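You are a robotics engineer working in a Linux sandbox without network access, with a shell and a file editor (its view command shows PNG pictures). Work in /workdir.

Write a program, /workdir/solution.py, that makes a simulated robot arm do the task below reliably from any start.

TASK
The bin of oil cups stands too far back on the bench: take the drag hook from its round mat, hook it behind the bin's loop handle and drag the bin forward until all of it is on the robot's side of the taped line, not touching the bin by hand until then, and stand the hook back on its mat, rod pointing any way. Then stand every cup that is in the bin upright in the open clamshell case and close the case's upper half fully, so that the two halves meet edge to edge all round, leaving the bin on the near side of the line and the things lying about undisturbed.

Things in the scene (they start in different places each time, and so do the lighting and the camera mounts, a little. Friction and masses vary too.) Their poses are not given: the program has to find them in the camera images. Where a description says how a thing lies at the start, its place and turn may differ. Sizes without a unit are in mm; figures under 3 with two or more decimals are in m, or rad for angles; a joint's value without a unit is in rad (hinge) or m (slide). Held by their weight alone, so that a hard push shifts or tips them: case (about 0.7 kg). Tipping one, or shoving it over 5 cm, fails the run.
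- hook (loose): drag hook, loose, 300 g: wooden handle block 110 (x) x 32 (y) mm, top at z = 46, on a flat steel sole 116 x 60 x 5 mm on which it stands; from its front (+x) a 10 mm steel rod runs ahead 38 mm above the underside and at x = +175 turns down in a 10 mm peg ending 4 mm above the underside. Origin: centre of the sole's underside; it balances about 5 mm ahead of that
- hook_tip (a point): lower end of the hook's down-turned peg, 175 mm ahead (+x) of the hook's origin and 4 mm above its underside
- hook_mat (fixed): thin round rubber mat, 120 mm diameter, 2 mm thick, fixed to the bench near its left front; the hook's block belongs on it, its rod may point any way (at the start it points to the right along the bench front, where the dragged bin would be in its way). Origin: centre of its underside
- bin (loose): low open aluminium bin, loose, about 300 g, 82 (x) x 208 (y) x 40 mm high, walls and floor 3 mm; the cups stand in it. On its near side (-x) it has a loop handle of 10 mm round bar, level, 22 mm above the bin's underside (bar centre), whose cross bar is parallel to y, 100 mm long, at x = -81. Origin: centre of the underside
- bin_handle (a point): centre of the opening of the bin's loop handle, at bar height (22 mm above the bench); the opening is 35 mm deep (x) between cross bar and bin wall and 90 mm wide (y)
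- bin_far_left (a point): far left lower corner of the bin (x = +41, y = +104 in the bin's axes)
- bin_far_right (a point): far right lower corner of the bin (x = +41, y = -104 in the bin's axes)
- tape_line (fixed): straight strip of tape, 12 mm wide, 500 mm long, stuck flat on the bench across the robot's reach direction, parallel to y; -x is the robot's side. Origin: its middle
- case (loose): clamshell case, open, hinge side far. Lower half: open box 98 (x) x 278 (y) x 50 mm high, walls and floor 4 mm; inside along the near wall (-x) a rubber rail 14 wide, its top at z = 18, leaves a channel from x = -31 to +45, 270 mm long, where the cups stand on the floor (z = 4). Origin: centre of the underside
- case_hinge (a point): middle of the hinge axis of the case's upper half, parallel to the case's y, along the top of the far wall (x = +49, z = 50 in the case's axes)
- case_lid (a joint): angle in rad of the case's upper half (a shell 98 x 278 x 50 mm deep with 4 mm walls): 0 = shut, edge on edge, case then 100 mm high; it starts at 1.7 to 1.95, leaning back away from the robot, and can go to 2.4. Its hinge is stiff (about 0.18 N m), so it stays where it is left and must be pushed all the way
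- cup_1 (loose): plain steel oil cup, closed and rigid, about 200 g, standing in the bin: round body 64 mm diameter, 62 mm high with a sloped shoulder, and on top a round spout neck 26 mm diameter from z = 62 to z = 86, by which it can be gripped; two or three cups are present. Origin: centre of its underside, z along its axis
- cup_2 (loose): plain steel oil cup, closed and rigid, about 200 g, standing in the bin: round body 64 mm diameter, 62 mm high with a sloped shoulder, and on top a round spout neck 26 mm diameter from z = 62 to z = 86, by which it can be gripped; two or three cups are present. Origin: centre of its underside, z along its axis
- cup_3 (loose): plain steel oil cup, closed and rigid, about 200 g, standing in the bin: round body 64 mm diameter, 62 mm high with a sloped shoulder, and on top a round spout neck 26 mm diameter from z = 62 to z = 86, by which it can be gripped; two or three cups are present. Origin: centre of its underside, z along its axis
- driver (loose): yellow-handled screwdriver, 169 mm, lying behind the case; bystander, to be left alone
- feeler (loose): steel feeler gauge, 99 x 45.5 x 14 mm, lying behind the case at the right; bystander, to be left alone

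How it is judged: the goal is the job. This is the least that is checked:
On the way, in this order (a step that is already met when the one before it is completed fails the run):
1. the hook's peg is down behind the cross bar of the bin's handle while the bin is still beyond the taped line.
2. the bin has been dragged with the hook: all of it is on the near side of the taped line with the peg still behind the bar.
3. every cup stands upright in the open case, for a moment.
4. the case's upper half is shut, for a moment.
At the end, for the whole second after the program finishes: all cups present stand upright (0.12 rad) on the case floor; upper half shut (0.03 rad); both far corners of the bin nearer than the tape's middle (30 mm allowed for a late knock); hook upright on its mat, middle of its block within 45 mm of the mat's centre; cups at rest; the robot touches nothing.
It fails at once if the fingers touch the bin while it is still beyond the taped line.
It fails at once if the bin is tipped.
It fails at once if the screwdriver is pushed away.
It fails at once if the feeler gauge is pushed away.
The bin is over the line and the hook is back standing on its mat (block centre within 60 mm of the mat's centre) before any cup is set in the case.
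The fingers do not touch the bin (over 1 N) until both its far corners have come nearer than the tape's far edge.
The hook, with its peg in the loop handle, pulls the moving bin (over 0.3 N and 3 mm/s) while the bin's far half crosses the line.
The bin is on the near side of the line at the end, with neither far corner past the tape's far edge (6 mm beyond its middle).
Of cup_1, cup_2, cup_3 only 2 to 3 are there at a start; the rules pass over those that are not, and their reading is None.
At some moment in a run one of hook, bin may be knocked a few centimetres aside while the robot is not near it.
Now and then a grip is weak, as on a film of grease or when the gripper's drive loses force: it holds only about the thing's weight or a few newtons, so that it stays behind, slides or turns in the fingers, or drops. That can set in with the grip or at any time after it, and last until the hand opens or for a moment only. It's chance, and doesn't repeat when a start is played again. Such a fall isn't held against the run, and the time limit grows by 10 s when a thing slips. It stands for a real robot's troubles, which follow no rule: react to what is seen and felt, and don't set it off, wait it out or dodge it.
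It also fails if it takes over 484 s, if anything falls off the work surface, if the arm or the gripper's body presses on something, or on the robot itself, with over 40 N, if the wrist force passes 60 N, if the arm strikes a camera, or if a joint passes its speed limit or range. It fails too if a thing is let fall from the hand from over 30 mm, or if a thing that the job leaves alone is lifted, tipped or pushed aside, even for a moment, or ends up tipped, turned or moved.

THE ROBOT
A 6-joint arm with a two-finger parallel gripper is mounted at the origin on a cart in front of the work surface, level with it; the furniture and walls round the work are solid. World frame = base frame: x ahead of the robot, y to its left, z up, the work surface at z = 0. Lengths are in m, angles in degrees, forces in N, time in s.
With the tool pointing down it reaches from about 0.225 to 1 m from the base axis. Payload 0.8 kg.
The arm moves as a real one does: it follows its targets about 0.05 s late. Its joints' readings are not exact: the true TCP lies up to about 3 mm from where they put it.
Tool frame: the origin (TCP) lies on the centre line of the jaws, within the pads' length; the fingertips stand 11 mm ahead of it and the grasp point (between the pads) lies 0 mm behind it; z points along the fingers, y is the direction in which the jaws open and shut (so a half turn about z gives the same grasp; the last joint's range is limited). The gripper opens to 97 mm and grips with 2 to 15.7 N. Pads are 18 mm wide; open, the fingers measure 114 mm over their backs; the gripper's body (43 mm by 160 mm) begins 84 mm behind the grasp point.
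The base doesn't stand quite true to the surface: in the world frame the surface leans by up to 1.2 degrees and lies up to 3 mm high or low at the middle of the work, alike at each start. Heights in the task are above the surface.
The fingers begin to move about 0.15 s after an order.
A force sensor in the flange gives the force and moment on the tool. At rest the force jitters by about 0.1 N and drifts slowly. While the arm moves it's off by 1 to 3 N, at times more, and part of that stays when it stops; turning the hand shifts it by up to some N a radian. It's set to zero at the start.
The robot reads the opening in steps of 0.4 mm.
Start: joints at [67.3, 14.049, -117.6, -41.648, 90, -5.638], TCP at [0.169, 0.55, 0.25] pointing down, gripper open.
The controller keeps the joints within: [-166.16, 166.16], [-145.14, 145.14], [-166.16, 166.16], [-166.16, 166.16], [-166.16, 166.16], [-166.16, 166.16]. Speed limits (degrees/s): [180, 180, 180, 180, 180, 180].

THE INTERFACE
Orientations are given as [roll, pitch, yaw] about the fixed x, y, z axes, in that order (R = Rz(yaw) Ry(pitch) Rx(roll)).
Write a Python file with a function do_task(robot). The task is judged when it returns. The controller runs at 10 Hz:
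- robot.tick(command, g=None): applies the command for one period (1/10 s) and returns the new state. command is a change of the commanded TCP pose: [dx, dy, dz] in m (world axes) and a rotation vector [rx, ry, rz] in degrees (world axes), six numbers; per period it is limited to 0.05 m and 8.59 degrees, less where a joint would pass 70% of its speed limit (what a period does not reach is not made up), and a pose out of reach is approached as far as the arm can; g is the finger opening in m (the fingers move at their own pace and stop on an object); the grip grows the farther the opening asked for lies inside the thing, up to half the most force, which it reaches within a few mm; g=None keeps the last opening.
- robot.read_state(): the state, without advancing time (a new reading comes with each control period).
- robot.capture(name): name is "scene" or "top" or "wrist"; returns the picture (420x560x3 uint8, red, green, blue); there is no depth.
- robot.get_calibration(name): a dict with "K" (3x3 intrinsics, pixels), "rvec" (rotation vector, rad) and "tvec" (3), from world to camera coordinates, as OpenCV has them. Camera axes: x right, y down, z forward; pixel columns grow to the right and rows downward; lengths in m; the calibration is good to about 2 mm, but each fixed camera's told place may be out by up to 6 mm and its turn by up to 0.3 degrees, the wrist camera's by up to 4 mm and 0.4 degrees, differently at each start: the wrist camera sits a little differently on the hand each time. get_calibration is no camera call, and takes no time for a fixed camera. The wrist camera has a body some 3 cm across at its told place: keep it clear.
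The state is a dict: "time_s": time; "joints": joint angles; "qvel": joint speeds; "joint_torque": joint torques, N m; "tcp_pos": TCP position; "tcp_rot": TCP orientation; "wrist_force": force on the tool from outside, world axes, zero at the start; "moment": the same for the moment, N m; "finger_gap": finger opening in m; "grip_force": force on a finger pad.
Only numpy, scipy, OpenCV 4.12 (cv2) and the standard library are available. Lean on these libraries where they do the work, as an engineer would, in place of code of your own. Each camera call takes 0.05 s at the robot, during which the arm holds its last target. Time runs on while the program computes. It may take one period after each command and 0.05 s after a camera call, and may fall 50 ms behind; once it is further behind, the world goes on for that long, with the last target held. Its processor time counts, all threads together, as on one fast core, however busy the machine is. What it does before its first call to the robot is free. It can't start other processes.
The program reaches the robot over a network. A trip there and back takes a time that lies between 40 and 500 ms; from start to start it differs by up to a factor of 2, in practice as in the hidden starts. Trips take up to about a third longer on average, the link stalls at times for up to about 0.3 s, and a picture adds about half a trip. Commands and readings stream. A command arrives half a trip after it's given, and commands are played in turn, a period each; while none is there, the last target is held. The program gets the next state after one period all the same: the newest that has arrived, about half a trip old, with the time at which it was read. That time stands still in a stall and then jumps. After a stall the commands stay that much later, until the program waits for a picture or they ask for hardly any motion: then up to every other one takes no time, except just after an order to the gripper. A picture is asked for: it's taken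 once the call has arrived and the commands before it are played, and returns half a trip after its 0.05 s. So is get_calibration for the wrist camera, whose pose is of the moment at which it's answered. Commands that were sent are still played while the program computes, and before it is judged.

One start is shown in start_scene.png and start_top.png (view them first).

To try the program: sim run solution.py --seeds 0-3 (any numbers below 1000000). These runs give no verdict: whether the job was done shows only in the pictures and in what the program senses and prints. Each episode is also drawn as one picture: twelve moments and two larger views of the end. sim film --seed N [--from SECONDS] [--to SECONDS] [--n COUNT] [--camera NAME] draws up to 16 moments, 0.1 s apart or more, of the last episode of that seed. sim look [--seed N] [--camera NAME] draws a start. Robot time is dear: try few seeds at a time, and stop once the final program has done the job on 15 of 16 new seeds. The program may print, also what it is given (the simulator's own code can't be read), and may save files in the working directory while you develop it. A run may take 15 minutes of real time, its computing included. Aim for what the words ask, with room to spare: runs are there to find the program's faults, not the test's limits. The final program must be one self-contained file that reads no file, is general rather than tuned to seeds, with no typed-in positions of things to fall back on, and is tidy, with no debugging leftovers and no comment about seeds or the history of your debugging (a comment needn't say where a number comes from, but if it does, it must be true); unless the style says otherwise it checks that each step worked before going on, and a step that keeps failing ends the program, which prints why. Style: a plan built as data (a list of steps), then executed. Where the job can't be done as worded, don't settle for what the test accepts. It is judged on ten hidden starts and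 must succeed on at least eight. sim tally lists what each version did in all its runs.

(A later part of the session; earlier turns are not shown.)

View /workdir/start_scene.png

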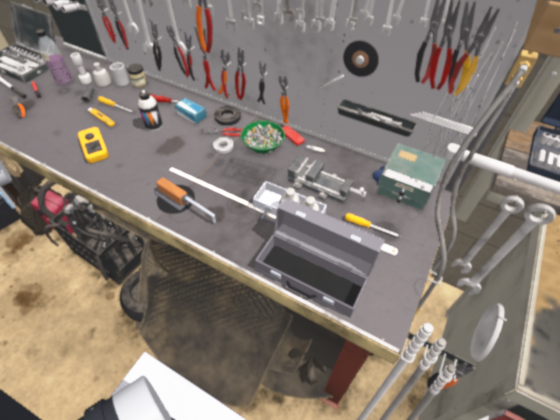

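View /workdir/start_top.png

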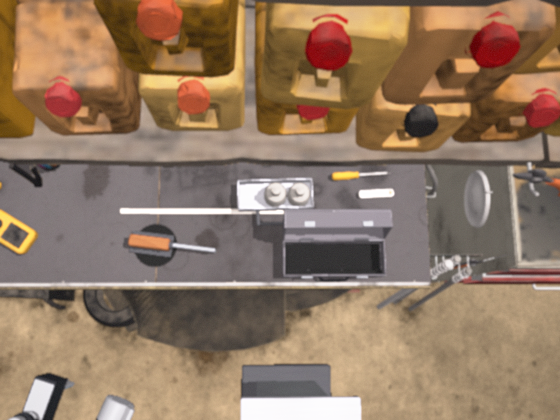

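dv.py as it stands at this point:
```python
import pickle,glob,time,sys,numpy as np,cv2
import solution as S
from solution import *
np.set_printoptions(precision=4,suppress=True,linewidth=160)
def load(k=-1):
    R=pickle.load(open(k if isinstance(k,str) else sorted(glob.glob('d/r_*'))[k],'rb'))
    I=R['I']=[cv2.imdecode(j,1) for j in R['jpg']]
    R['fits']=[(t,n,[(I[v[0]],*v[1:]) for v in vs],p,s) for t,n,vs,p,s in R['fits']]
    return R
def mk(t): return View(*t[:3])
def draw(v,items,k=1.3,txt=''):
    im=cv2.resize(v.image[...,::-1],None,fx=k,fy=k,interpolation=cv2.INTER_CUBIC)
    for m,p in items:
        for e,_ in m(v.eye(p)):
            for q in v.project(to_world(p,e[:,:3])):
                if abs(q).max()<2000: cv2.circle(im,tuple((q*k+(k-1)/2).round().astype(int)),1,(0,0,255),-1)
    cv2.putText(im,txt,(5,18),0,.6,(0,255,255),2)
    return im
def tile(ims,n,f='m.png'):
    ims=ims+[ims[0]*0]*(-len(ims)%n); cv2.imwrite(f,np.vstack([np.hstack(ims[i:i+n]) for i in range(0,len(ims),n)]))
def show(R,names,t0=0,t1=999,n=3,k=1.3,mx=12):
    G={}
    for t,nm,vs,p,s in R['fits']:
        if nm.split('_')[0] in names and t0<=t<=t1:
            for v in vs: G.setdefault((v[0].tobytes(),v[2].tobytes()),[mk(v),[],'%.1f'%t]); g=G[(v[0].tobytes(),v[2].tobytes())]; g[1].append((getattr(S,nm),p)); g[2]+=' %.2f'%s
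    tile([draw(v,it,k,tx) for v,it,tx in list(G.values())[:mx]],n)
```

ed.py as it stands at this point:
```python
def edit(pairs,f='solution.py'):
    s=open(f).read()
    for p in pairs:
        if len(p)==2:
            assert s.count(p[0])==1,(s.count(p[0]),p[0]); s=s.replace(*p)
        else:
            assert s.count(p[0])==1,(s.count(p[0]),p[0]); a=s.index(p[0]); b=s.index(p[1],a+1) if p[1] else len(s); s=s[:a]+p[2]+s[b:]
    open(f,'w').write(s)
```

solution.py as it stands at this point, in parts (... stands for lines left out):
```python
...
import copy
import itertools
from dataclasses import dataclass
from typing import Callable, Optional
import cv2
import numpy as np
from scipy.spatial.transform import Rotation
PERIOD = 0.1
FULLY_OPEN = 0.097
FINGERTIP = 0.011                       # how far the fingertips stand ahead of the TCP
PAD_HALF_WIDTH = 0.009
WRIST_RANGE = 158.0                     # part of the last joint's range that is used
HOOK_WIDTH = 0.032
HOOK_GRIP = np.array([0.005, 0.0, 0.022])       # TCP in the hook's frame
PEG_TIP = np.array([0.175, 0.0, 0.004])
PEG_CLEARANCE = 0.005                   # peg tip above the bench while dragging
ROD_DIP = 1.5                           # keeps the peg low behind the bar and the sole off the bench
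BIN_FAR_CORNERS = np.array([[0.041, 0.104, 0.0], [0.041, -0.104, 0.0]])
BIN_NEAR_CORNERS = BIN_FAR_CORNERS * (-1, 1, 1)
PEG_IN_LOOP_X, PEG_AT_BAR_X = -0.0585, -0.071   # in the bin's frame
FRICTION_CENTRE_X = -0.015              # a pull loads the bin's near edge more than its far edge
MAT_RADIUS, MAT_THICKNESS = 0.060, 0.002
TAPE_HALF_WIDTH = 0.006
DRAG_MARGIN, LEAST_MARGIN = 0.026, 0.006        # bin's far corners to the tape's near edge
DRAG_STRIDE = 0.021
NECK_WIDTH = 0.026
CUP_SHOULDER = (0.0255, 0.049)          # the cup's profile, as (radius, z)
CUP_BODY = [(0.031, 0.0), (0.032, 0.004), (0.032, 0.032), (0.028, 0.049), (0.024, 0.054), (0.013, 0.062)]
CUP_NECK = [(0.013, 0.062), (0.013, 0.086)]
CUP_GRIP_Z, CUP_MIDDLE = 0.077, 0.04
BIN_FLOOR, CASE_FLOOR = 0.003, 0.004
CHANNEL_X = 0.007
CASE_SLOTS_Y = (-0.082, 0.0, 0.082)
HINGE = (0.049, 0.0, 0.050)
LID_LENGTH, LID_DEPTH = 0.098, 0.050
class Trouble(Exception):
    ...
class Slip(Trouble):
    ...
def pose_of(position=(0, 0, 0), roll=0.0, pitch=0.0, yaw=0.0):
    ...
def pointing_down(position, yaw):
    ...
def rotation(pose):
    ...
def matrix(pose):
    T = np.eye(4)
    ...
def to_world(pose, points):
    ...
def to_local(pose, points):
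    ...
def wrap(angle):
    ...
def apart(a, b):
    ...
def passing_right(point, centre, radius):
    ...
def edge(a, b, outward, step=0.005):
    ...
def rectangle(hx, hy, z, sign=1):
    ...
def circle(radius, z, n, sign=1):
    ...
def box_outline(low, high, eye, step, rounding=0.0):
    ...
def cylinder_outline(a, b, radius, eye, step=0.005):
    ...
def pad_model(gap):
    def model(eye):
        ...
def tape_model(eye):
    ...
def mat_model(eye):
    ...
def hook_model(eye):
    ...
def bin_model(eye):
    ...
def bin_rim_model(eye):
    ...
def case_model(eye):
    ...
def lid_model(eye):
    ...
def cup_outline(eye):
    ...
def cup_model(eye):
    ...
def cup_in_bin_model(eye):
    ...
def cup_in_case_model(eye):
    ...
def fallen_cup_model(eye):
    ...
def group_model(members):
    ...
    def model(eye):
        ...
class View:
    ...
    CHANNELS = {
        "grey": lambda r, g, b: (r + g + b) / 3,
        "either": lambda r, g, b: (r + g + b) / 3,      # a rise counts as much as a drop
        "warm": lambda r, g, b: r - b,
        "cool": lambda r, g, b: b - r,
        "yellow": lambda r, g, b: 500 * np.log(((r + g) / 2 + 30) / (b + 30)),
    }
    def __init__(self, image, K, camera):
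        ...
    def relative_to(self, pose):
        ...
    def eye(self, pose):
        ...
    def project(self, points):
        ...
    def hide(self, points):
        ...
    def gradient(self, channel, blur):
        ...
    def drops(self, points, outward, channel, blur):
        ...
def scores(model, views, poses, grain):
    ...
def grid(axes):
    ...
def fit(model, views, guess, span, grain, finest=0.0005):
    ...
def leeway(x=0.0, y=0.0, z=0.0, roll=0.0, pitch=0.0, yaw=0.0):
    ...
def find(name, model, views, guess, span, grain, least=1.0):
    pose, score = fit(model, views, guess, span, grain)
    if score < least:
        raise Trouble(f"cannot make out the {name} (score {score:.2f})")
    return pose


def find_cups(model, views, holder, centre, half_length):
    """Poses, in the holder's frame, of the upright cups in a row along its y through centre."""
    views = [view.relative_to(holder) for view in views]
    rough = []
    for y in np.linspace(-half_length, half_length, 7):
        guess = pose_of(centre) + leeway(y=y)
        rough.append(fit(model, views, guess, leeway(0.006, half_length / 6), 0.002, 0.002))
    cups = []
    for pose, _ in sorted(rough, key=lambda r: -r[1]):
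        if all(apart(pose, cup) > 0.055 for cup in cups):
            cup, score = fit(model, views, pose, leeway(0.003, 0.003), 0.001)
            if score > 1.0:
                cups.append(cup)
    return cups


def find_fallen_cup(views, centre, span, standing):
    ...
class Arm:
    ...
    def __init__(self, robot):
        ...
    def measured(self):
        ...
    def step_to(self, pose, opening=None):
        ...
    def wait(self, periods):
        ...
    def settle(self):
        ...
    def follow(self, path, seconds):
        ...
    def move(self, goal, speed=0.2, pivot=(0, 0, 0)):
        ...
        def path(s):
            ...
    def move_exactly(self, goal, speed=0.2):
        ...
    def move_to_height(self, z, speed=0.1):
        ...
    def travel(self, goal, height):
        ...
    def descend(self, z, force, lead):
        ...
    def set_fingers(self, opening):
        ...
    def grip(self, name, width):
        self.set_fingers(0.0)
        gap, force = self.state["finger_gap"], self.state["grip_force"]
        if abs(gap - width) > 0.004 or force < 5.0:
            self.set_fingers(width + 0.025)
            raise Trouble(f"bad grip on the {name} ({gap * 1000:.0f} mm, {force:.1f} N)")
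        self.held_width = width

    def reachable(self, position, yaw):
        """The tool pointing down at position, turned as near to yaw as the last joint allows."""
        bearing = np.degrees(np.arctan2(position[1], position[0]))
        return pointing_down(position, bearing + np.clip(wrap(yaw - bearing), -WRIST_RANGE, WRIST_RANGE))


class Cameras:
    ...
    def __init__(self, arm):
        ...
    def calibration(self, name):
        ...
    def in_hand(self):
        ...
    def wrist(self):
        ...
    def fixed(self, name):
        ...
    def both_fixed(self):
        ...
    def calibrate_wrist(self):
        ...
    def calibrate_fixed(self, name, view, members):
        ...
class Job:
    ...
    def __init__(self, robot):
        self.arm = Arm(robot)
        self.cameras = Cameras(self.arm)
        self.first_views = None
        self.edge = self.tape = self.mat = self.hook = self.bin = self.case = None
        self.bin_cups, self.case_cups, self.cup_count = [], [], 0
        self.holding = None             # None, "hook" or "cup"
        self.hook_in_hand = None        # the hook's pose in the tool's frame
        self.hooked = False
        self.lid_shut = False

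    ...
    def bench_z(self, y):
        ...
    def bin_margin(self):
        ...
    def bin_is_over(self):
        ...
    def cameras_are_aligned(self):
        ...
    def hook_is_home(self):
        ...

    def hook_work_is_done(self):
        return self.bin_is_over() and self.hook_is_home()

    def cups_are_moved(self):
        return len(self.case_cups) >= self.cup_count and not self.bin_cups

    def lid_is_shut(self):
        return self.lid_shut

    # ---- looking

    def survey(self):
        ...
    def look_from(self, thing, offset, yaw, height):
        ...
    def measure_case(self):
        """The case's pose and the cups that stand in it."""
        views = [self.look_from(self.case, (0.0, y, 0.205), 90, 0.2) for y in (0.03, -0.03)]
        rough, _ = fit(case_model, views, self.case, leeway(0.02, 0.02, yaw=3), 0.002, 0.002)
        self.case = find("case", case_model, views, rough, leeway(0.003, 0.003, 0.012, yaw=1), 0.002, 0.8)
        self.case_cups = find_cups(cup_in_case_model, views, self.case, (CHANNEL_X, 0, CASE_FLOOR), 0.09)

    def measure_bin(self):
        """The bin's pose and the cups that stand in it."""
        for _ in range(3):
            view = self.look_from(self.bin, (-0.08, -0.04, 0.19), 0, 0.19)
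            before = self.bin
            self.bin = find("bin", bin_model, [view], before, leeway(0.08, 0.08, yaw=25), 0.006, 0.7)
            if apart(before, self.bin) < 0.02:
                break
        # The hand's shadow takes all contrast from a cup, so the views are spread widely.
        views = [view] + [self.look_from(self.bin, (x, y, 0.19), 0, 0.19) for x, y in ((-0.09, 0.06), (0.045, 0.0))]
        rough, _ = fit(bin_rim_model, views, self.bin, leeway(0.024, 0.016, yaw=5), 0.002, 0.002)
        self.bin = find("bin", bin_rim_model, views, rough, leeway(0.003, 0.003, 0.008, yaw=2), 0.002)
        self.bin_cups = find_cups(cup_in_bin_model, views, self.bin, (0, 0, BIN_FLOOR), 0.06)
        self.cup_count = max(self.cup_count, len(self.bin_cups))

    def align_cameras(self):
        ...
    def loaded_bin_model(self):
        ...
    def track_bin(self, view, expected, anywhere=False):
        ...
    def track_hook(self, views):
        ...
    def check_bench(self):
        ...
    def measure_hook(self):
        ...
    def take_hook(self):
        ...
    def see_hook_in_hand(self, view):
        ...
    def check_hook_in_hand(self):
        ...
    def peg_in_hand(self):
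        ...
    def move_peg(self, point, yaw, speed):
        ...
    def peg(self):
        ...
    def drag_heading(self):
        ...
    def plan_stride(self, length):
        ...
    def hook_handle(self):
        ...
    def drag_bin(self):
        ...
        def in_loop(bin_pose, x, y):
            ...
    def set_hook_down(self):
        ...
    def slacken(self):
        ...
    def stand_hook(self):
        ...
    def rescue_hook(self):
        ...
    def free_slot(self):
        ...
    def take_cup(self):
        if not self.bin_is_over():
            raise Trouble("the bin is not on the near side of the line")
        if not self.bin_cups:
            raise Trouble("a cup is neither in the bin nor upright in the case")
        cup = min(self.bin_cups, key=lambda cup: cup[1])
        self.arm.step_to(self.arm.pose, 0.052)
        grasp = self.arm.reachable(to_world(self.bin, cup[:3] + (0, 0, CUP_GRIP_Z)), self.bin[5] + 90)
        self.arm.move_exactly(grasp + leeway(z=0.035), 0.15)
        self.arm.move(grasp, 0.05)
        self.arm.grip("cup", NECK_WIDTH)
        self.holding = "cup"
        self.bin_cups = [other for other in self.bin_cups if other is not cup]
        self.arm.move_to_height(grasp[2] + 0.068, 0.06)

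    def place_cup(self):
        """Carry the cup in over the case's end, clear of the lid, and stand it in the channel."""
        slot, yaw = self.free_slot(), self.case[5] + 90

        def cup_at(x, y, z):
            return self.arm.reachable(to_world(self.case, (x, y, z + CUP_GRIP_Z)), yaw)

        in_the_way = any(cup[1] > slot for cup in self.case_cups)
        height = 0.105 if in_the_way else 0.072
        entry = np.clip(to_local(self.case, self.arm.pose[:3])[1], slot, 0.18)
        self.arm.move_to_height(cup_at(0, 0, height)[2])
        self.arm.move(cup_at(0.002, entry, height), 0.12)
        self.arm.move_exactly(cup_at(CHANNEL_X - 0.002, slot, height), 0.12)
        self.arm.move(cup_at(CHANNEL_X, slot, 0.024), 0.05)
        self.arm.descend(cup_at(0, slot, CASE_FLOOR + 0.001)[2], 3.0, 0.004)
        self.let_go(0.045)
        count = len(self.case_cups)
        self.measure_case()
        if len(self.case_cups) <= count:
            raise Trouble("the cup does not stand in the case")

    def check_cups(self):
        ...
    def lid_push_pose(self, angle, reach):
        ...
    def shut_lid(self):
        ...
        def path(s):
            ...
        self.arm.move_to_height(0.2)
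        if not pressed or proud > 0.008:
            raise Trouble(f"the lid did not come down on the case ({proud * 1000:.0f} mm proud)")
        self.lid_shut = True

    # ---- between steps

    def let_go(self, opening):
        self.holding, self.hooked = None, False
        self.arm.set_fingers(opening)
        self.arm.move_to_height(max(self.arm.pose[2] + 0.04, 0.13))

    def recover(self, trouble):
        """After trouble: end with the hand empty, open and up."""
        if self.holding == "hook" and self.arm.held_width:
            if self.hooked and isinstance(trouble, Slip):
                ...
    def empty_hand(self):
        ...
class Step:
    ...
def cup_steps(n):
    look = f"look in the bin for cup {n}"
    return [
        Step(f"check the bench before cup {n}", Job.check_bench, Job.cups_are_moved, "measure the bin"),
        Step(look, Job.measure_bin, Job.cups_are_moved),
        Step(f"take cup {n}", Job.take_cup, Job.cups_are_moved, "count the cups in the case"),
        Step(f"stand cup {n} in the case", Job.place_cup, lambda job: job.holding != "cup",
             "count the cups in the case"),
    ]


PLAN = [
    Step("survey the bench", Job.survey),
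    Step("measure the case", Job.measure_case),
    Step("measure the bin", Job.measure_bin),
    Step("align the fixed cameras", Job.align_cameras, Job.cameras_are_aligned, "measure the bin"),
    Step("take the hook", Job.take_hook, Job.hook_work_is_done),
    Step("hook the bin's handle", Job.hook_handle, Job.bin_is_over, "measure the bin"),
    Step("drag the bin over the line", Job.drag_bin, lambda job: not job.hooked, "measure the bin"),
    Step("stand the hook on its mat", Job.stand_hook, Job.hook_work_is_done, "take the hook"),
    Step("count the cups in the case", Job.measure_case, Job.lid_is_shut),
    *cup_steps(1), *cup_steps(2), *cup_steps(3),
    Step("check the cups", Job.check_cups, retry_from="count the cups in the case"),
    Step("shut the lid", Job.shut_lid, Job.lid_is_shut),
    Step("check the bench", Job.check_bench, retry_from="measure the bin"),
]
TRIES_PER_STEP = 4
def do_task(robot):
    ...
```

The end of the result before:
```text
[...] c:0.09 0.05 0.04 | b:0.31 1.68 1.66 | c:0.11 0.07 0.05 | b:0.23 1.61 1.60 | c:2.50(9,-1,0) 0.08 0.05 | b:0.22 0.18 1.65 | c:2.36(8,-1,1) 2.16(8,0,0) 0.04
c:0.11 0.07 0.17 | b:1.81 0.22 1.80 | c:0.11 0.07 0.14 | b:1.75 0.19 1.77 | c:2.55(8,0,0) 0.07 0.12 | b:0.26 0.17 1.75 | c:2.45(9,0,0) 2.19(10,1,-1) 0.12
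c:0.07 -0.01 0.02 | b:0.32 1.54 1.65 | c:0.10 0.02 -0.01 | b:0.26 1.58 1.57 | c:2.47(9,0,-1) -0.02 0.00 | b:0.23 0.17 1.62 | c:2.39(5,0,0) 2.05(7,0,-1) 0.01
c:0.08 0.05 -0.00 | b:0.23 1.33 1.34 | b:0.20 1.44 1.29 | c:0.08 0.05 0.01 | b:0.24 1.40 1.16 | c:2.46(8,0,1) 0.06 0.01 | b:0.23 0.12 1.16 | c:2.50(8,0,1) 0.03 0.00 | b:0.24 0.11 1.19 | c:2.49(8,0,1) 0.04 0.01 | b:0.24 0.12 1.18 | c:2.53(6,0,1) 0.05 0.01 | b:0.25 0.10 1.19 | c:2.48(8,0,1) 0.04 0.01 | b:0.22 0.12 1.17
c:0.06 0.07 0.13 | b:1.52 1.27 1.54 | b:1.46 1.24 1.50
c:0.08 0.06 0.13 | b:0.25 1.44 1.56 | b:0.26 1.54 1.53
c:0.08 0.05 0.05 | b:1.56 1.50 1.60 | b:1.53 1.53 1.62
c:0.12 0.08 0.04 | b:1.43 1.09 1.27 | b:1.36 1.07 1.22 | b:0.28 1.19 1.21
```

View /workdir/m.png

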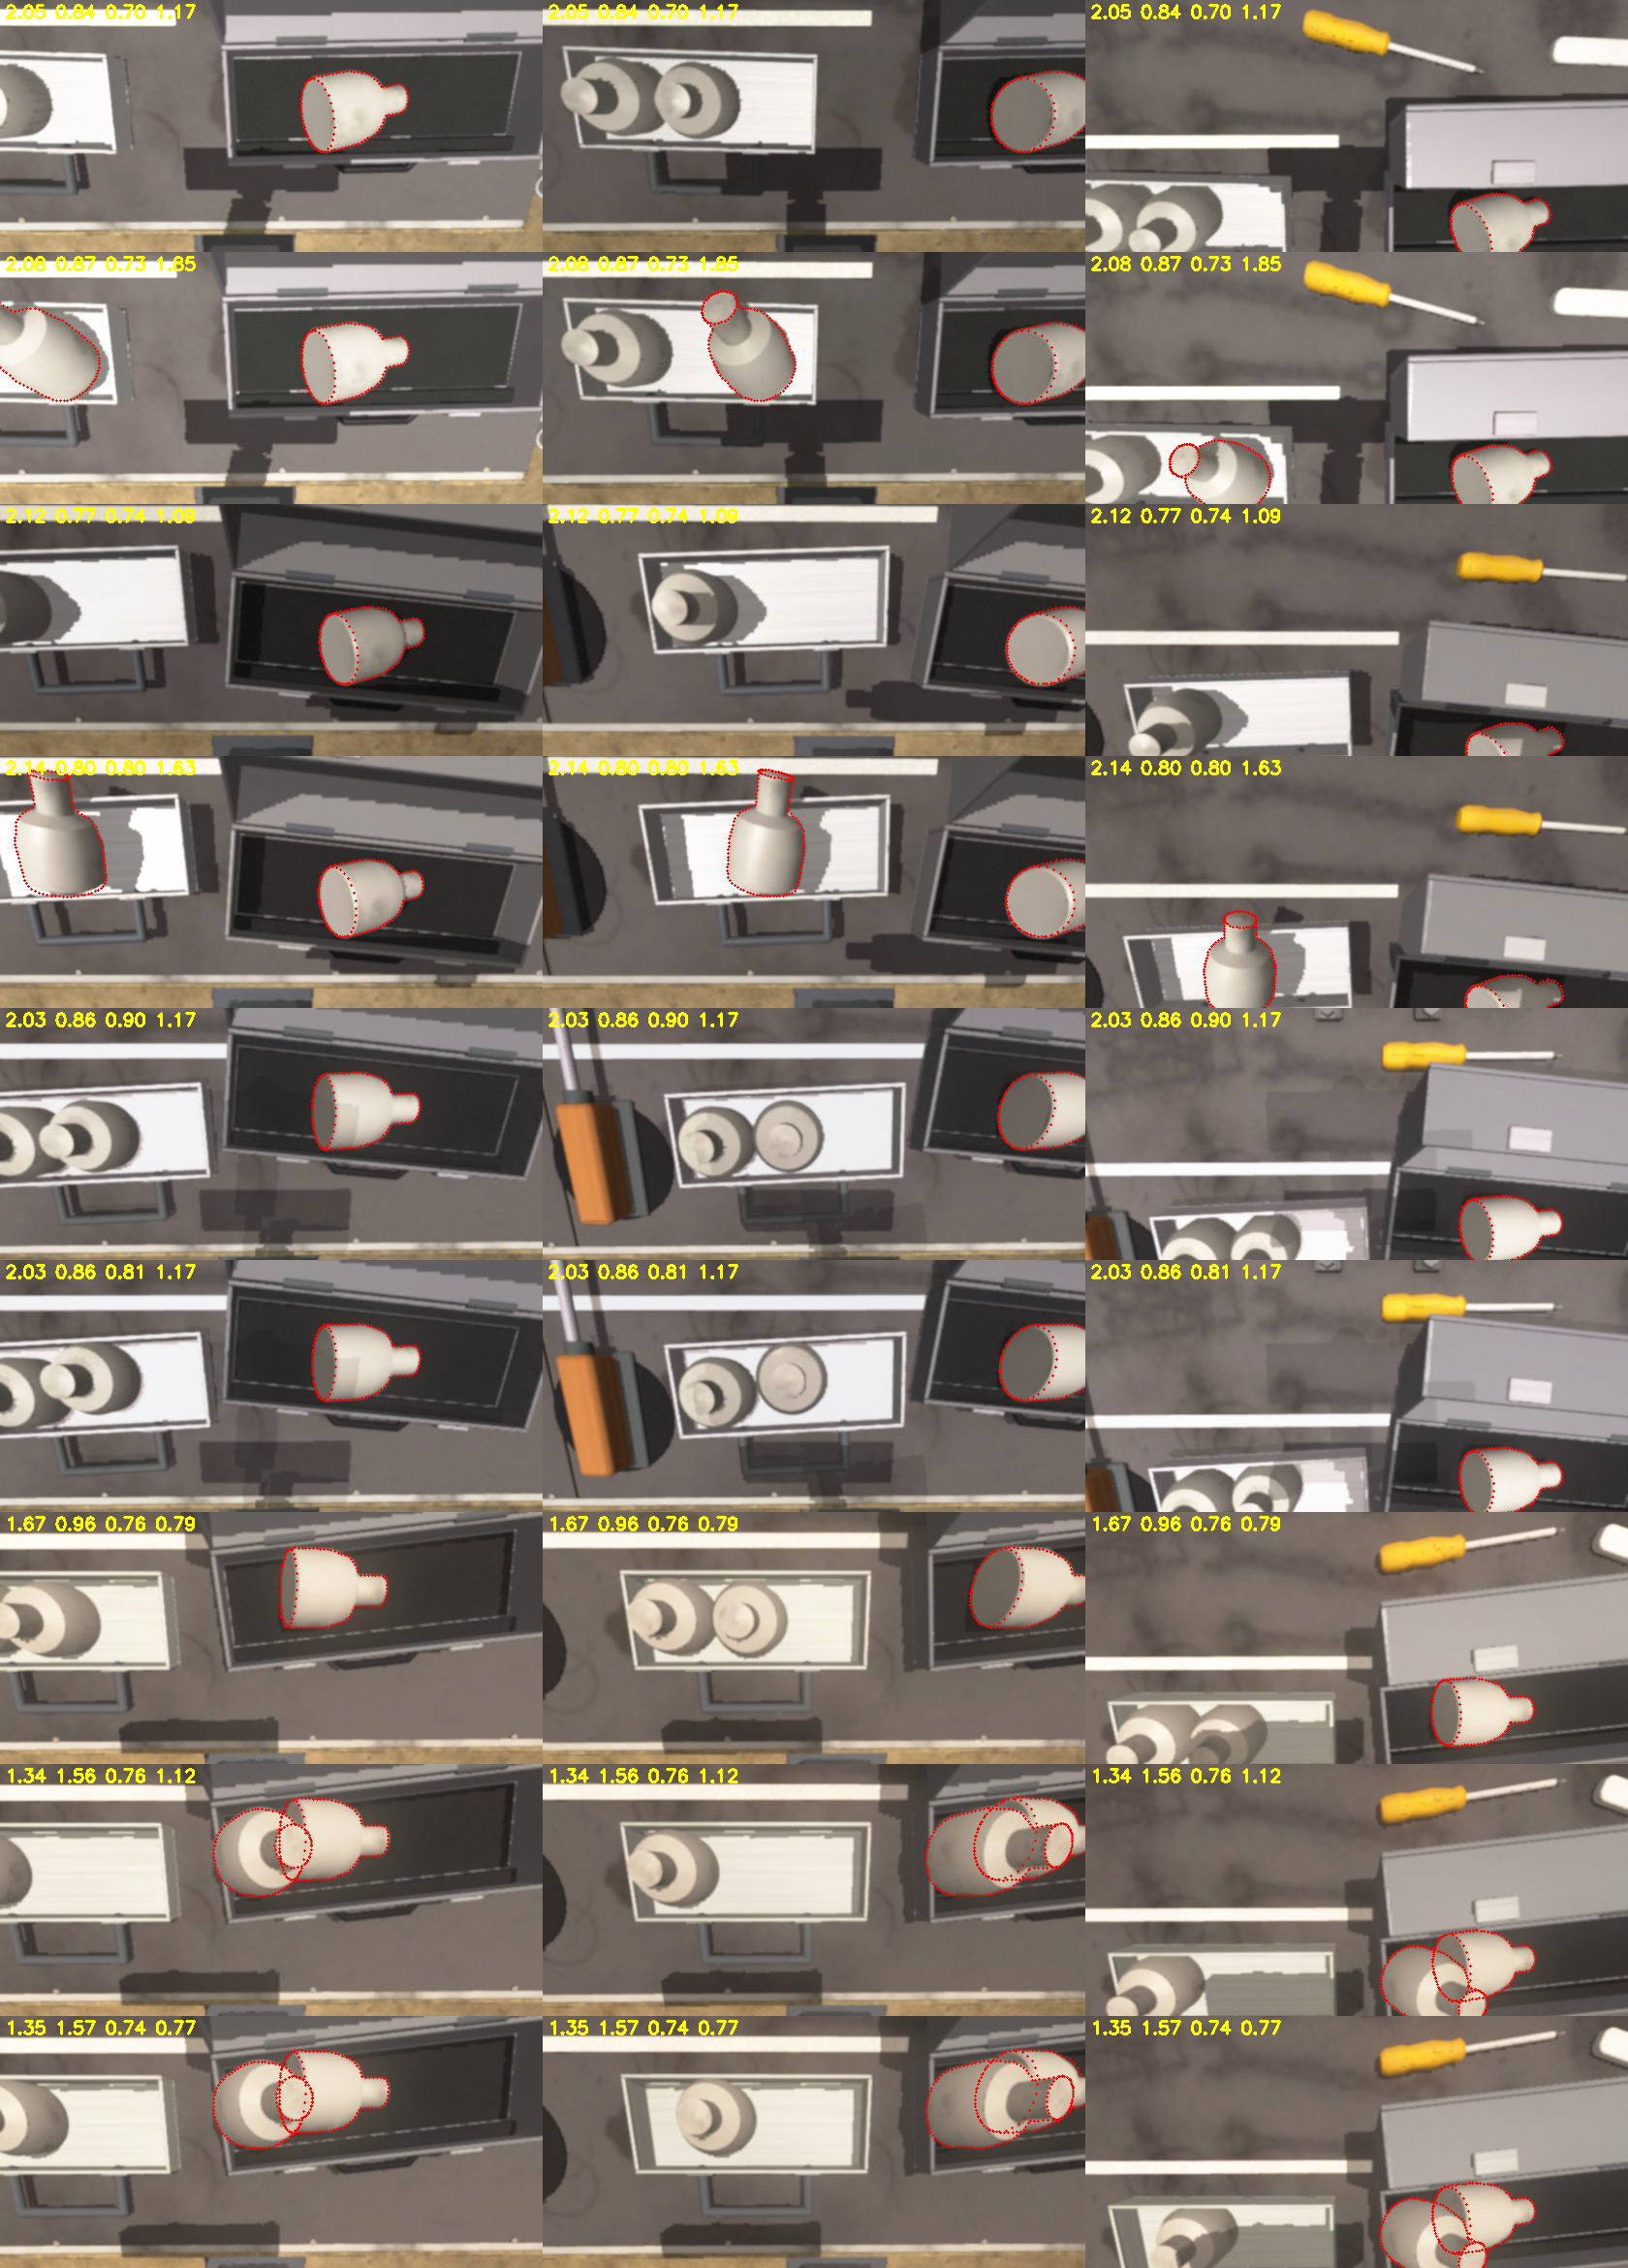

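```bash
cd /workdir; cat > t13.py <<'E'
from dv import *
def rim(eye):
    o=rectangle(.049,.139,.05);return [(np.vstack([rectangle(.045,.135,.05,-1),o[o[:,3]<=0]]),'grey')]
for fn in sorted(glob.glob('d/r_*'))[6:]:
    R=load(fn);F=R['fits'];out=[]
    for i,(t,n,vs,p,s) in enumerate(F):
        if n=='case_model' and vs[0][2][2,3]<.6 and F[i+1][1]!=n and t<20:
            q,s=fit(rim,[mk(v) for v in vs],p,leeway(.003,.003,.008,yaw=1),.001);out.append('%s %.2f'%(((q-p)[:3]*1e3).round(1),s))
        if n=='bin_rim_model' and F[i+1][1]!=n and len(out)<3:
            V=[mk(v).relative_to(p) for v in vs[:2]];o=[]
            for y in (-.066,0,.066):
                q,s=fit(cup_in_bin_model,V,pose_of((0,y,.003)),leeway(.008,.012),.002,.001);x='%.2f'%s
                if s>.7:q,s=fit(cup_in_bin_model,V,q,leeway(.008,.008,.008,12,12),.002,.001);x+='(%.0f,%.0f,%.0f)'%(q[2]*1e3,q[3],q[4])
                o.append(x)
            out.append(' '.join(o))
    print(' | '.join(out))
E
OMP_NUM_THREADS=1 python3 t13.py
```

```text
[ 0.5 -1.5 -1. ] 2.27 | 1.65(1,1,0) 1.65(5,0,-1) 1.64(4,1,0) | 1.61(1,1,0) 1.67(5,0,0) 1.64(3,1,1)
[0.5 0.  0.5] 2.07 | 0.28 1.65(5,1,0) 1.64(5,1,1) | 0.28 1.63(5,1,0) 1.64(5,1,1)
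[1.  0.5 1.5] 2.07 | 0.27 1.60(4,1,-1) 1.62(4,1,0) | 0.26 1.58(4,1,-1) 1.59(4,1,1)
[0.5 0.5 1. ] 1.68 | 1.38(3,1,0) 0.26 1.28(5,1,0) | 1.39(2,1,-1) 0.24 1.35(4,0,0)
[0.  0.  0.5] 2.01 | 1.57(3,1,0) 0.25 1.55(4,1,0) | 1.53(3,1,0) 0.28 1.49(4,1,-1)
[ 0.  -0.5  0.5] 1.91 | 1.80(1,1,0) 1.72(5,1,-1) 1.63(4,1,-1) | 1.76(3,0,0) 1.63(6,1,-1) 1.53(5,1,1)
[0.5 0.5 1. ] 2.20 | 0.31 1.68(3,1,0) 1.66(3,1,0) | 0.23 1.61(3,1,-1) 1.60(5,2,1)
[ 0.5 -1.5 -1. ] 2.12 | 1.81(2,1,0) 0.22 1.80(4,1,0) | 1.75(3,1,-1) 0.19 1.77(6,1,0)
[ 0.5 -0.5  0. ] 2.16 | 0.32 1.54(7,1,0) 1.65(6,1,1) | 0.26 1.58(5,0,0) 1.57(4,1,1)
[0.5 0.  0.5] 1.91 | 0.23 1.33(4,1,0) 1.34(5,1,0) | 0.20 1.44(5,1,-1) 1.29(4,1,-1)
[ 0.5 -1.5 -0.5] 2.13 | 1.64(3,1,-1) 1.61(6,1,1) 1.62(5,1,0) | 1.56(2,1,-1) 1.54(7,1,1) 1.56(5,1,0)
[ 0.5 -0.5  0.5] 2.24 | 0.26 1.54(6,1,-1) 1.56(6,1,0) | 0.26 1.65(3,1,-1) 1.54(2,1,0)
[ 0.5 -1.5 -0.5] 2.12 | 1.66(1,1,-1) 1.73(4,1,0) 1.73(4,1,1) | 1.68(2,1,1) 1.75(4,1,0) 1.74(3,1,0)
[0.  0.5 1.5] 2.10 | 1.52(3,1,0) 1.40(7,1,1) 1.48(6,1,0) | 1.45(3,1,0) 1.39(6,1,1) 1.45(5,1,1)
```

```bash
cd /workdir; python3 - <<'E'
from ed import edit
edit([
('''        # The hand's shadow takes''','''        rough, _ = fit(bin_rim''','''        views = [view, self.look_from(self.bin, (-0.09, 0.06, 0.19), 0, 0.19)]
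'''),
('def find_cups(model, views, holder, centre, half_length):','def find_cups(model, views, holder, centre, half_length, least):'),
('''        rough.append(fit(model''','''        rough.append(fit(model'''),
('''            if score > 1.0:
                cups.append(cup)
''','''            if score > least:
                tilted, _ = fit(model, views, cup, leeway(0.012, 0.012, 0.01, 15, 15), 0.003, 0.001)
                if np.hypot(tilted[3], tilted[4]) < 5:
                    cups.append(cup)
'''),
('CASE_FLOOR), 0.09)','CASE_FLOOR), 0.09, 1.2)'),('BIN_FLOOR), 0.06)','BIN_FLOOR), 0.06, 0.8)'),
('''    def lid_is_shut''','''    def no_cup_is_missing(self):
        return len(self.case_cups) + len(self.bin_cups) >= self.cup_count

    def lid_is_shut'''),
('        self.lid_shut = False\n','        self.last_cup_place = None      # where the hand was when it last let go of a cup, or lost it\n        self.lid_shut = False\n'),
('''    def let_go(self, opening):
''','''    def let_go(self, opening):
        if self.holding == "cup":
            self.last_cup_place = self.arm.pose[:3]
'''),
('''        if not self.bin_cups:
            raise Trouble("a cup is neither in the bin nor upright in the case")
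''',''),
('''    def place_cup(self):''','''    def search_fallen_cup(self):
        """Look along the bin and the case, starting where the last cup left the hand."""
        standing = [to_world(holder, cup[:3]) for holder, cups in
                    ((self.bin, self.bin_cups), (self.case, self.case_cups)) for cup in cups]
        ends = np.array([to_world(self.case, (0, -0.08, 0)), to_world(self.case, (0, 0.139, 0)),
                         to_world(self.bin, (0, -0.104, 0)), to_world(self.bin, (0, 0.08, 0))])
        ys = np.linspace(ends[0, 1], ends[-1, 1], 6)
        start = self.bin if self.last_cup_place is None else self.last_cup_place
        best, best_score = None, 1.3
        for y in sorted(ys, key=lambda y: abs(y - start[1] + 0.03)):
            spot = pose_of((np.interp(y, np.sort(ends[:, 1]), ends[:, 0]), y, self.bench_z(y)))
            views = [self.look_from(spot, (dx, dy, 0.205), 0, 0.2) for dx, dy in ((-0.08, -0.05), (-0.02, 0), (-0.08, 0.05))]
            cup, score = find_fallen_cup(views, spot[:3] + (0, 0, 0.05), (0.07, 0.05, 0.025), standing)
            if score > best_score:
                best, best_score = cup, score
            if best_score > 1.5:
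                break
        if best is None:
            raise Trouble("a cup is missing from both the bin and the case")
        return best

    def fallen_cup_grasp(self, cup):
        """The fingers across the neck, from above. Deep in the case the hand is also rolled
        about the neck, so that the gripper's body stays in front of the lid."""
        neck = to_world(cup, (0, 0, CUP_GRIP_Z + 0.001 - CUP_MIDDLE))
        yaw = wrap(cup[5] + 180) if abs(cup[4]) > 8 else 90.0
        if abs(wrap(self.arm.reachable(neck, yaw)[5] - yaw)) > 1:
            yaw += 180
        grasp = self.arm.reachable(neck, yaw)
        x, y, z = to_local(self.case, neck)
        if abs(x) < 0.05 and abs(y) < 0.165 and z < 0.07:
            axis = rotation(cup).apply((0, 0, 1))
            lean = Rotation.from_rotvec(-22 * axis * (axis @ rotation(self.case).apply((0, 1, 0))), degrees=True)
            turn = (lean * rotation(grasp)).as_euler("xyz", degrees=True)
            grasp[3:] += wrap(turn - grasp[3:])
        tips = to_world(grasp, [(0, side * 0.027, FINGERTIP) for side in (-1, 1)])
        too_low = max(0.0, self.bench_z(neck[1]) + 0.008 - tips[:, 2].min())
        grasp[:3] = to_world(grasp, (0, 0, -too_low))
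        return grasp

    def take_fallen_cup(self):
        """Lift the cup by its neck in a light grip, in which its weight swings it upright."""
        grasp = self.fallen_cup_grasp(self.search_fallen_cup())
        self.arm.step_to(self.arm.pose, 0.04)
        above = np.r_[to_world(grasp, (0, 0, -0.075)), grasp[3:]]
        self.arm.move(np.r_[above[:2], max(above[2], 0.2), above[3:]])
        self.arm.move_exactly(above, 0.1)
        self.arm.move(np.r_[to_world(grasp, (0, 0, -0.008)), grasp[3:]], 0.04)
        self.arm.descend(grasp[2], 4.0, 0.002)
        self.arm.grip("fallen cup", NECK_WIDTH)
        self.holding = "cup"
        self.arm.ease_grip(3.0)
        self.arm.move_to_height(grasp[2] + 0.08, 0.03)
        self.arm.move(pointing_down((*grasp[:2], max(grasp[2] + 0.09, 0.185)), grasp[5]), 0.05)
        self.arm.wait(10)
        self.arm.step_to(self.arm.pose, 0.0)

    def place_cup(self):'''),
('''    def reachable''','''    def ease_grip(self, force):
        """Let the fingers out by steps until they press with no more than force."""
        opening = self.state["finger_gap"] - 0.002
        while self.state["grip_force"] > force and opening < self.held_width:
            opening += 0.0004
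            self.step_to(self.pose, opening)
            self.wait(2)
            self.settle()

    def reachable'''),
('''        height = 0.105 if in_the_way else 0.072
''','''        height = max(0.105 if in_the_way else 0.072, to_local(self.case, self.arm.pose[:3])[2] - CUP_GRIP_Z)
'''),
('''        Step(f"take cup {n}"''','''        Step(f"stand cup''','''        Step(f"pick up fallen cup {n}", Job.take_fallen_cup, Job.no_cup_is_missing, "count the cups in the case"),
        Step(f"take cup {n}", Job.take_cup, lambda job: job.holding or not job.bin_cups, "count the cups in the case"),
'''),
])
E
cat > drop.txt <<'E'

_n=[0]; _rng=np.random.default_rng()
def INJECT(s,c,g):
    j=JOB[0]
    if j is not None and j.holding=='cup' and _n[0]==0:
        if not hasattr(s,'y'): s.y=_rng.uniform(0.0,1.0)
        y0=to_local(j.case,j.bin[:3])[1]-0.07
        p=to_local(j.case,j.arm.pose[:3])
        if p[2]>.14 and p[1]<y0+(0.07-y0)*s.y:
            _n[0]=1; print('INJECT drop at',p,to_local(j.bin,j.arm.pose[:3])); return c,0.034
    elif _n[0] in (1,2,3,4): _n[0]+=1; return c,(0.0 if _n[0]==5 else g)
    return c,g
_E=Arm.ease_grip
def _e(self,f): _E(self,f); print('        eased',self.state['finger_gap'],self.state['grip_force'])
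Arm.ease_grip=_e
E
cat solution.py harness.txt drop.txt > dbg.py; sim run dbg.py --seeds 1-4 > o.txt; grep -vE "stride|(bin|rim|case|group|hook|mat|tape|pad)_model" o.txt | awk '!/fallen_cup_model/ || $(NF-1)>1.3'
```

```text
seed 1: ran (375.47 s, 119.51 s of it while the program computed)
  peaks (forces smoothed over 0.04 s; joint_speed as a share of its limit): {'wrist_N': 12.59, 'joint_speed': 0.51}
  printed:
       0.0 s  survey the bench
       0.0 s  measure the case
      12.9 s  measure the bin
      20.4 s  align the fixed cameras
      20.4 s  take the hook
      50.1 s  hook the bin's handle
      57.5 s  drag the bin over the line
      71.0 s  stand the hook on its mat
            descend goal 0.0260 at 0.0270 contact False F [-7.8 -0.8  0.9]
      84.8 s  count the cups in the case
      93.1 s  check the bench before cup 1
      94.2 s  look in the bin for cup 1
     102.5 s  take cup 1
     122.1 s  stand cup 1 in the case
    INJECT drop at [0.0027 0.1145 0.153 ] [ 0.0113 -0.1786  0.148 ]
     125.0 s    trouble: the thing slipped out of the fingers
     127.7 s  count the cups in the case
     133.4 s  check the bench before cup 1
     138.8 s  look in the bin for cup 1
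     147.1 s  pick up fallen cup 1
            fallen_cup_model [  0.6025  -0.0525   0.0414   0.       5.2418 160.    ] 1.66 (1.5s)
            fallen_cup_model [  0.6035  -0.0535   0.0424   0.       0.4111 290.    ] 1.78 (1.0s)
            fallen_cup_model [ 0.6065 -0.0515  0.0404  0.     14.     26.4126] 1.49 (1.5s)
            fallen_cup_model [ 0.6035 -0.0535  0.0424  0.     -0.7063 20.    ] 1.77 (1.4s)
            fallen_cup_model [ 0.6035 -0.0535  0.0424  0.     -0.706  71.1896] 1.78 (1.3s)
            descend goal 0.0804 at 0.0807 contact False F [1.8 1.1 0.4]
            eased 0.025088 0.007795833516865969
     226.0 s  stand cup 1 in the case
     226.7 s    trouble: the thing slipped out of the fingers
     229.4 s  count the cups in the case
     234.8 s  check the bench before cup 1
     242.4 s  look in the bin for cup 1
     250.8 s  take cup 1
     267.9 s  stand cup 1 in the case
            descend goal 0.0765 at 0.0762 contact False F [ 1.9  2.  -1.6]
     288.3 s  check the bench before cup 2
     299.7 s  look in the bin for cup 2
     307.8 s  take cup 2
     318.8 s  stand cup 2 in the case
            descend goal 0.0765 at 0.0761 contact False F [ 1.6  2.2 -1.5]
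     338.7 s  check the cups
     338.7 s  shut the lid
            lid_model [  0.049   0.      0.05    0.    102.84    0.   ] 1.30 (0.0s)
            descend goal 0.0995 at 0.1080 contact True F [-10.8   0.5  11. ]
     372.1 s  check the bench
    Done: bin over the line, hook on its mat, cups in the shut case.
    END margin 0.024 hook-mat 0.002 bin [ 0.5817  0.1434 -0.001   0.2824] case [ 0.602  -0.147  -0.0055  6.4623] cups [array([ 0.0065, -0.082 ]), array([ 0.0065, -0.001 ]), array([0.012 , 0.0935])]
    d/r_1799220269675.pkl
seed 2: ran (366.4 s, 89.35 s of it while the program computed)
  peaks (forces smoothed over 0.04 s; joint_speed as a share of its limit): {'wrist_N': 5.68, 'joint_speed': 0.51}
  printed:
       0.0 s  survey the bench
       0.0 s  measure the case
      13.7 s  measure the bin
      21.7 s  align the fixed cameras
      21.7 s  take the hook
      47.4 s  hook the bin's handle
      55.0 s  drag the bin over the line
      70.1 s  stand the hook on its mat
            descend goal 0.0270 at 0.0282 contact False F [-1.3 -1.2 -0.6]
      85.3 s  count the cups in the case
      93.6 s  check the bench before cup 1
      94.9 s  look in the bin for cup 1
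     103.6 s  take cup 1
     120.6 s  stand cup 1 in the case
    INJECT drop at [0.0022 0.1821 0.1535] [-0.0214 -0.0994  0.148 ]
     123.3 s    trouble: the thing slipped out of the fingers
     126.2 s  count the cups in the case
     131.6 s  check the bench before cup 1
     132.7 s  look in the bin for cup 1
     141.6 s  pick up fallen cup 1
            fallen_cup_model [  0.5647   0.0304   0.0676   0.      34.     273.7952] 1.53 (1.5s)
            fallen_cup_model [  0.5647   0.0304   0.0676   0.      34.     274.1368] 1.53 (1.1s)
            descend goal 0.0991 at 0.0998 contact False F [0.5 0.9 0.6]
            eased 0.025088 0.9333819016632106
     216.4 s  stand cup 1 in the case
     217.3 s    trouble: the thing slipped out of the fingers
     220.2 s  count the cups in the case
     226.3 s  check the bench before cup 1
     227.7 s  look in the bin for cup 1
     236.2 s  pick up fallen cup 1
            fallen_cup_model [  0.5627   0.0306   0.0636   0.      34.     273.0029] 1.32 (1.5s)
            fallen_cup_model [  0.5627   0.0306   0.0636   0.      34.     273.7942] 1.32 (1.5s)
            fallen_cup_model [  0.5625   0.0299   0.0735   0.      28.867  273.2021] 1.85 (1.4s)
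            fallen_cup_model [  0.5625   0.0299   0.0755   0.      26.     273.5958] 1.75 (1.3s)
            descend goal 0.1067 at 0.1071 contact False F [-0.   0.7  0.5]
            eased 0.025088 0.14301826106503768
     297.4 s  stand cup 1 in the case
     298.3 s    trouble: the thing slipped out of the fingers
     301.1 s  count the cups in the case
     307.1 s  check the bench before cup 1
     308.5 s  look in the bin for cup 1
     317.0 s  pick up fallen cup 1
            fallen_cup_model [  0.5622   0.0298   0.0726   0.      26.     272.3791] 1.56 (0.8s)
            descend goal 0.1068 at 0.1071 contact False F [0.1 1.  0.5]
            eased 0.024696 1.6847896664694417
     361.0 s  stand cup 1 in the case
     361.8 s    trouble: the thing slipped out of the fingers
    Giving up: 'stand cup 1 in the case' keeps failing: the thing slipped out of the fingers
    END margin 0.026 hook-mat 0.002 bin [ 0.5778  0.1537 -0.0005  3.5126] case [ 0.5425 -0.128  -0.0065 -5.7237] cups []
    d/r_1799220301854.pkl
seed 3: ran (350.66 s, 94.6 s of it while the program computed)
  peaks (forces smoothed over 0.04 s; joint_speed as a share of its limit): {'wrist_N': 7.2, 'joint_speed': 0.54}
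  printed:
       0.0 s  survey the bench
       0.0 s  measure the case
      13.9 s  measure the bin
      21.7 s  align the fixed cameras
      21.7 s  take the hook
      50.2 s  hook the bin's handle
      58.1 s  drag the bin over the line
      76.6 s  stand the hook on its mat
            descend goal 0.0256 at 0.0267 contact False F [-1.5 -2.3  0.1]
      91.3 s  count the cups in the case
     100.1 s  check the bench before cup 1
     101.3 s  look in the bin for cup 1
     110.2 s  take cup 1
     133.1 s  stand cup 1 in the case
    INJECT drop at [0.0064 0.2554 0.1535] [ 0.0034 -0.0876  0.148 ]
     135.0 s    trouble: the thing slipped out of the fingers
     137.8 s  count the cups in the case
     143.6 s  check the bench before cup 1
     144.9 s  look in the bin for cup 1
     153.8 s  pick up fallen cup 1
            fallen_cup_model [  0.5723  -0.0213   0.0436   0.      52.2661 265.0744] 1.67 (1.8s)
            fallen_cup_model [  0.5723  -0.0193   0.0326   0.      54.     264.3114] 1.31 (1.2s)
            fallen_cup_model [  0.5723  -0.0203   0.0416   0.      54.     263.9706] 1.64 (1.1s)
            fallen_cup_model [  0.5723  -0.0213   0.0496   0.      46.     264.5356] 1.35 (0.9s)
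            descend goal 0.0669 at 0.0676 contact False F [-0.   0.3 -0.2]
            eased 0.024696 0.9050287494028453
     202.5 s  stand cup 1 in the case
     203.4 s    trouble: the thing slipped out of the fingers
     206.2 s  count the cups in the case
     212.2 s  check the bench before cup 1
     213.4 s  look in the bin for cup 1
     222.4 s  pick up fallen cup 1
            fallen_cup_model [  0.5718  -0.022    0.0443   0.      51.1331 265.0743] 1.68 (1.6s)
            fallen_cup_model [  0.5718  -0.022    0.0493   0.      46.     265.725 ] 1.45 (1.3s)
            descend goal 0.0681 at 0.0688 contact False F [-0.2  0.1  0.3]
            eased 0.024696 0.8292350913689006
     271.6 s  stand cup 1 in the case
     272.4 s    trouble: the thing slipped out of the fingers
     275.1 s  count the cups in the case
     281.1 s  check the bench before cup 1
     282.2 s  look in the bin for cup 1
     291.2 s  pick up fallen cup 1
            fallen_cup_model [  0.5713  -0.0213   0.0434   0.      50.     263.9412] 1.68 (1.4s)
            fallen_cup_model [  0.5713  -0.0223   0.0484   0.      46.     265.7246] 1.54 (1.3s)
            fallen_cup_model [  0.5713  -0.0213   0.0424   0.      50.     264.7399] 1.66 (1.5s)
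            descend goal 0.0679 at 0.0687 contact False F [-0.1  0.4  0.6]
            eased 0.024696 0.8514577090681996
     345.2 s  stand cup 1 in the case
     346.0 s    trouble: the thing slipped out of the fingers
    Giving up: 'stand cup 1 in the case' keeps failing: the thing slipped out of the fingers
    END margin 0.025 hook-mat 0.003 bin [ 0.5763  0.1565 -0.001  -1.9098] case [ 0.576  -0.1865 -0.0065  1.2925] cups []
    d/r_1799220260145.pkl
seed 4: ran (278.57 s, 82.74 s of it while the program computed)
  peaks (forces smoothed over 0.04 s; joint_speed as a share of its limit): {'wrist_N': 14.15, 'joint_speed': 0.5}
  printed:
       0.0 s  survey the bench
       0.0 s  measure the case
      13.6 s  measure the bin
      21.1 s  align the fixed cameras
      21.1 s  take the hook
      48.7 s  hook the bin's handle
      56.8 s  drag the bin over the line
      74.8 s  stand the hook on its mat
            descend goal 0.0242 at 0.0259 contact True F [-1.6  1.7  5.2]
      89.1 s  count the cups in the case
      96.5 s  check the bench before cup 1
      97.7 s  look in the bin for cup 1
     105.8 s  take cup 1
     126.1 s  stand cup 1 in the case
    INJECT drop at [0.0029 0.0991 0.1535] [ 0.0272 -0.1673  0.148 ]
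     129.2 s    trouble: the thing slipped out of the fingers
     132.1 s  count the cups in the case
     137.7 s  check the bench before cup 1
     145.1 s  look in the bin for cup 1
     153.4 s  take cup 1
     169.7 s  stand cup 1 in the case
            descend goal 0.0750 at 0.0762 contact True F [-2.9  1.3  7. ]
     190.7 s  check the bench before cup 2
     201.6 s  look in the bin for cup 2
     209.6 s  take cup 2
     221.9 s  stand cup 2 in the case
            descend goal 0.0760 at 0.0756 contact False F [ 0.6 -0.5 -1.9]
     242.1 s  check the cups
     242.1 s  shut the lid
            lid_model [  0.049    0.       0.05     0.     106.8865   0.    ] 1.40 (0.0s)
            descend goal 0.0990 at 0.1085 contact True F [-6.1  6.1 12.3]
     274.9 s  check the bench
    Done: bin over the line, hook on its mat, cups in the shut case.
    END margin 0.027 hook-mat 0.005 bin [ 0.5746  0.1616 -0.002   1.818 ] case [ 0.597  -0.1035 -0.006  -5.5391] cups [array([0.007 , 0.0565]), array([ 0.007, -0.084]), array([ 0.0075, -0.0165])]
    d/r_1799220144644.pkl
seed 1 drawn, picture: /workdir/pics/film_46_1.png
seed 2 drawn, picture: /workdir/pics/film_46_2.png
seed 3 drawn, picture: /workdir/pics/film_46_3.png
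seed 4 drawn, picture: /workdir/pics/film_46_4.png
4 run
```

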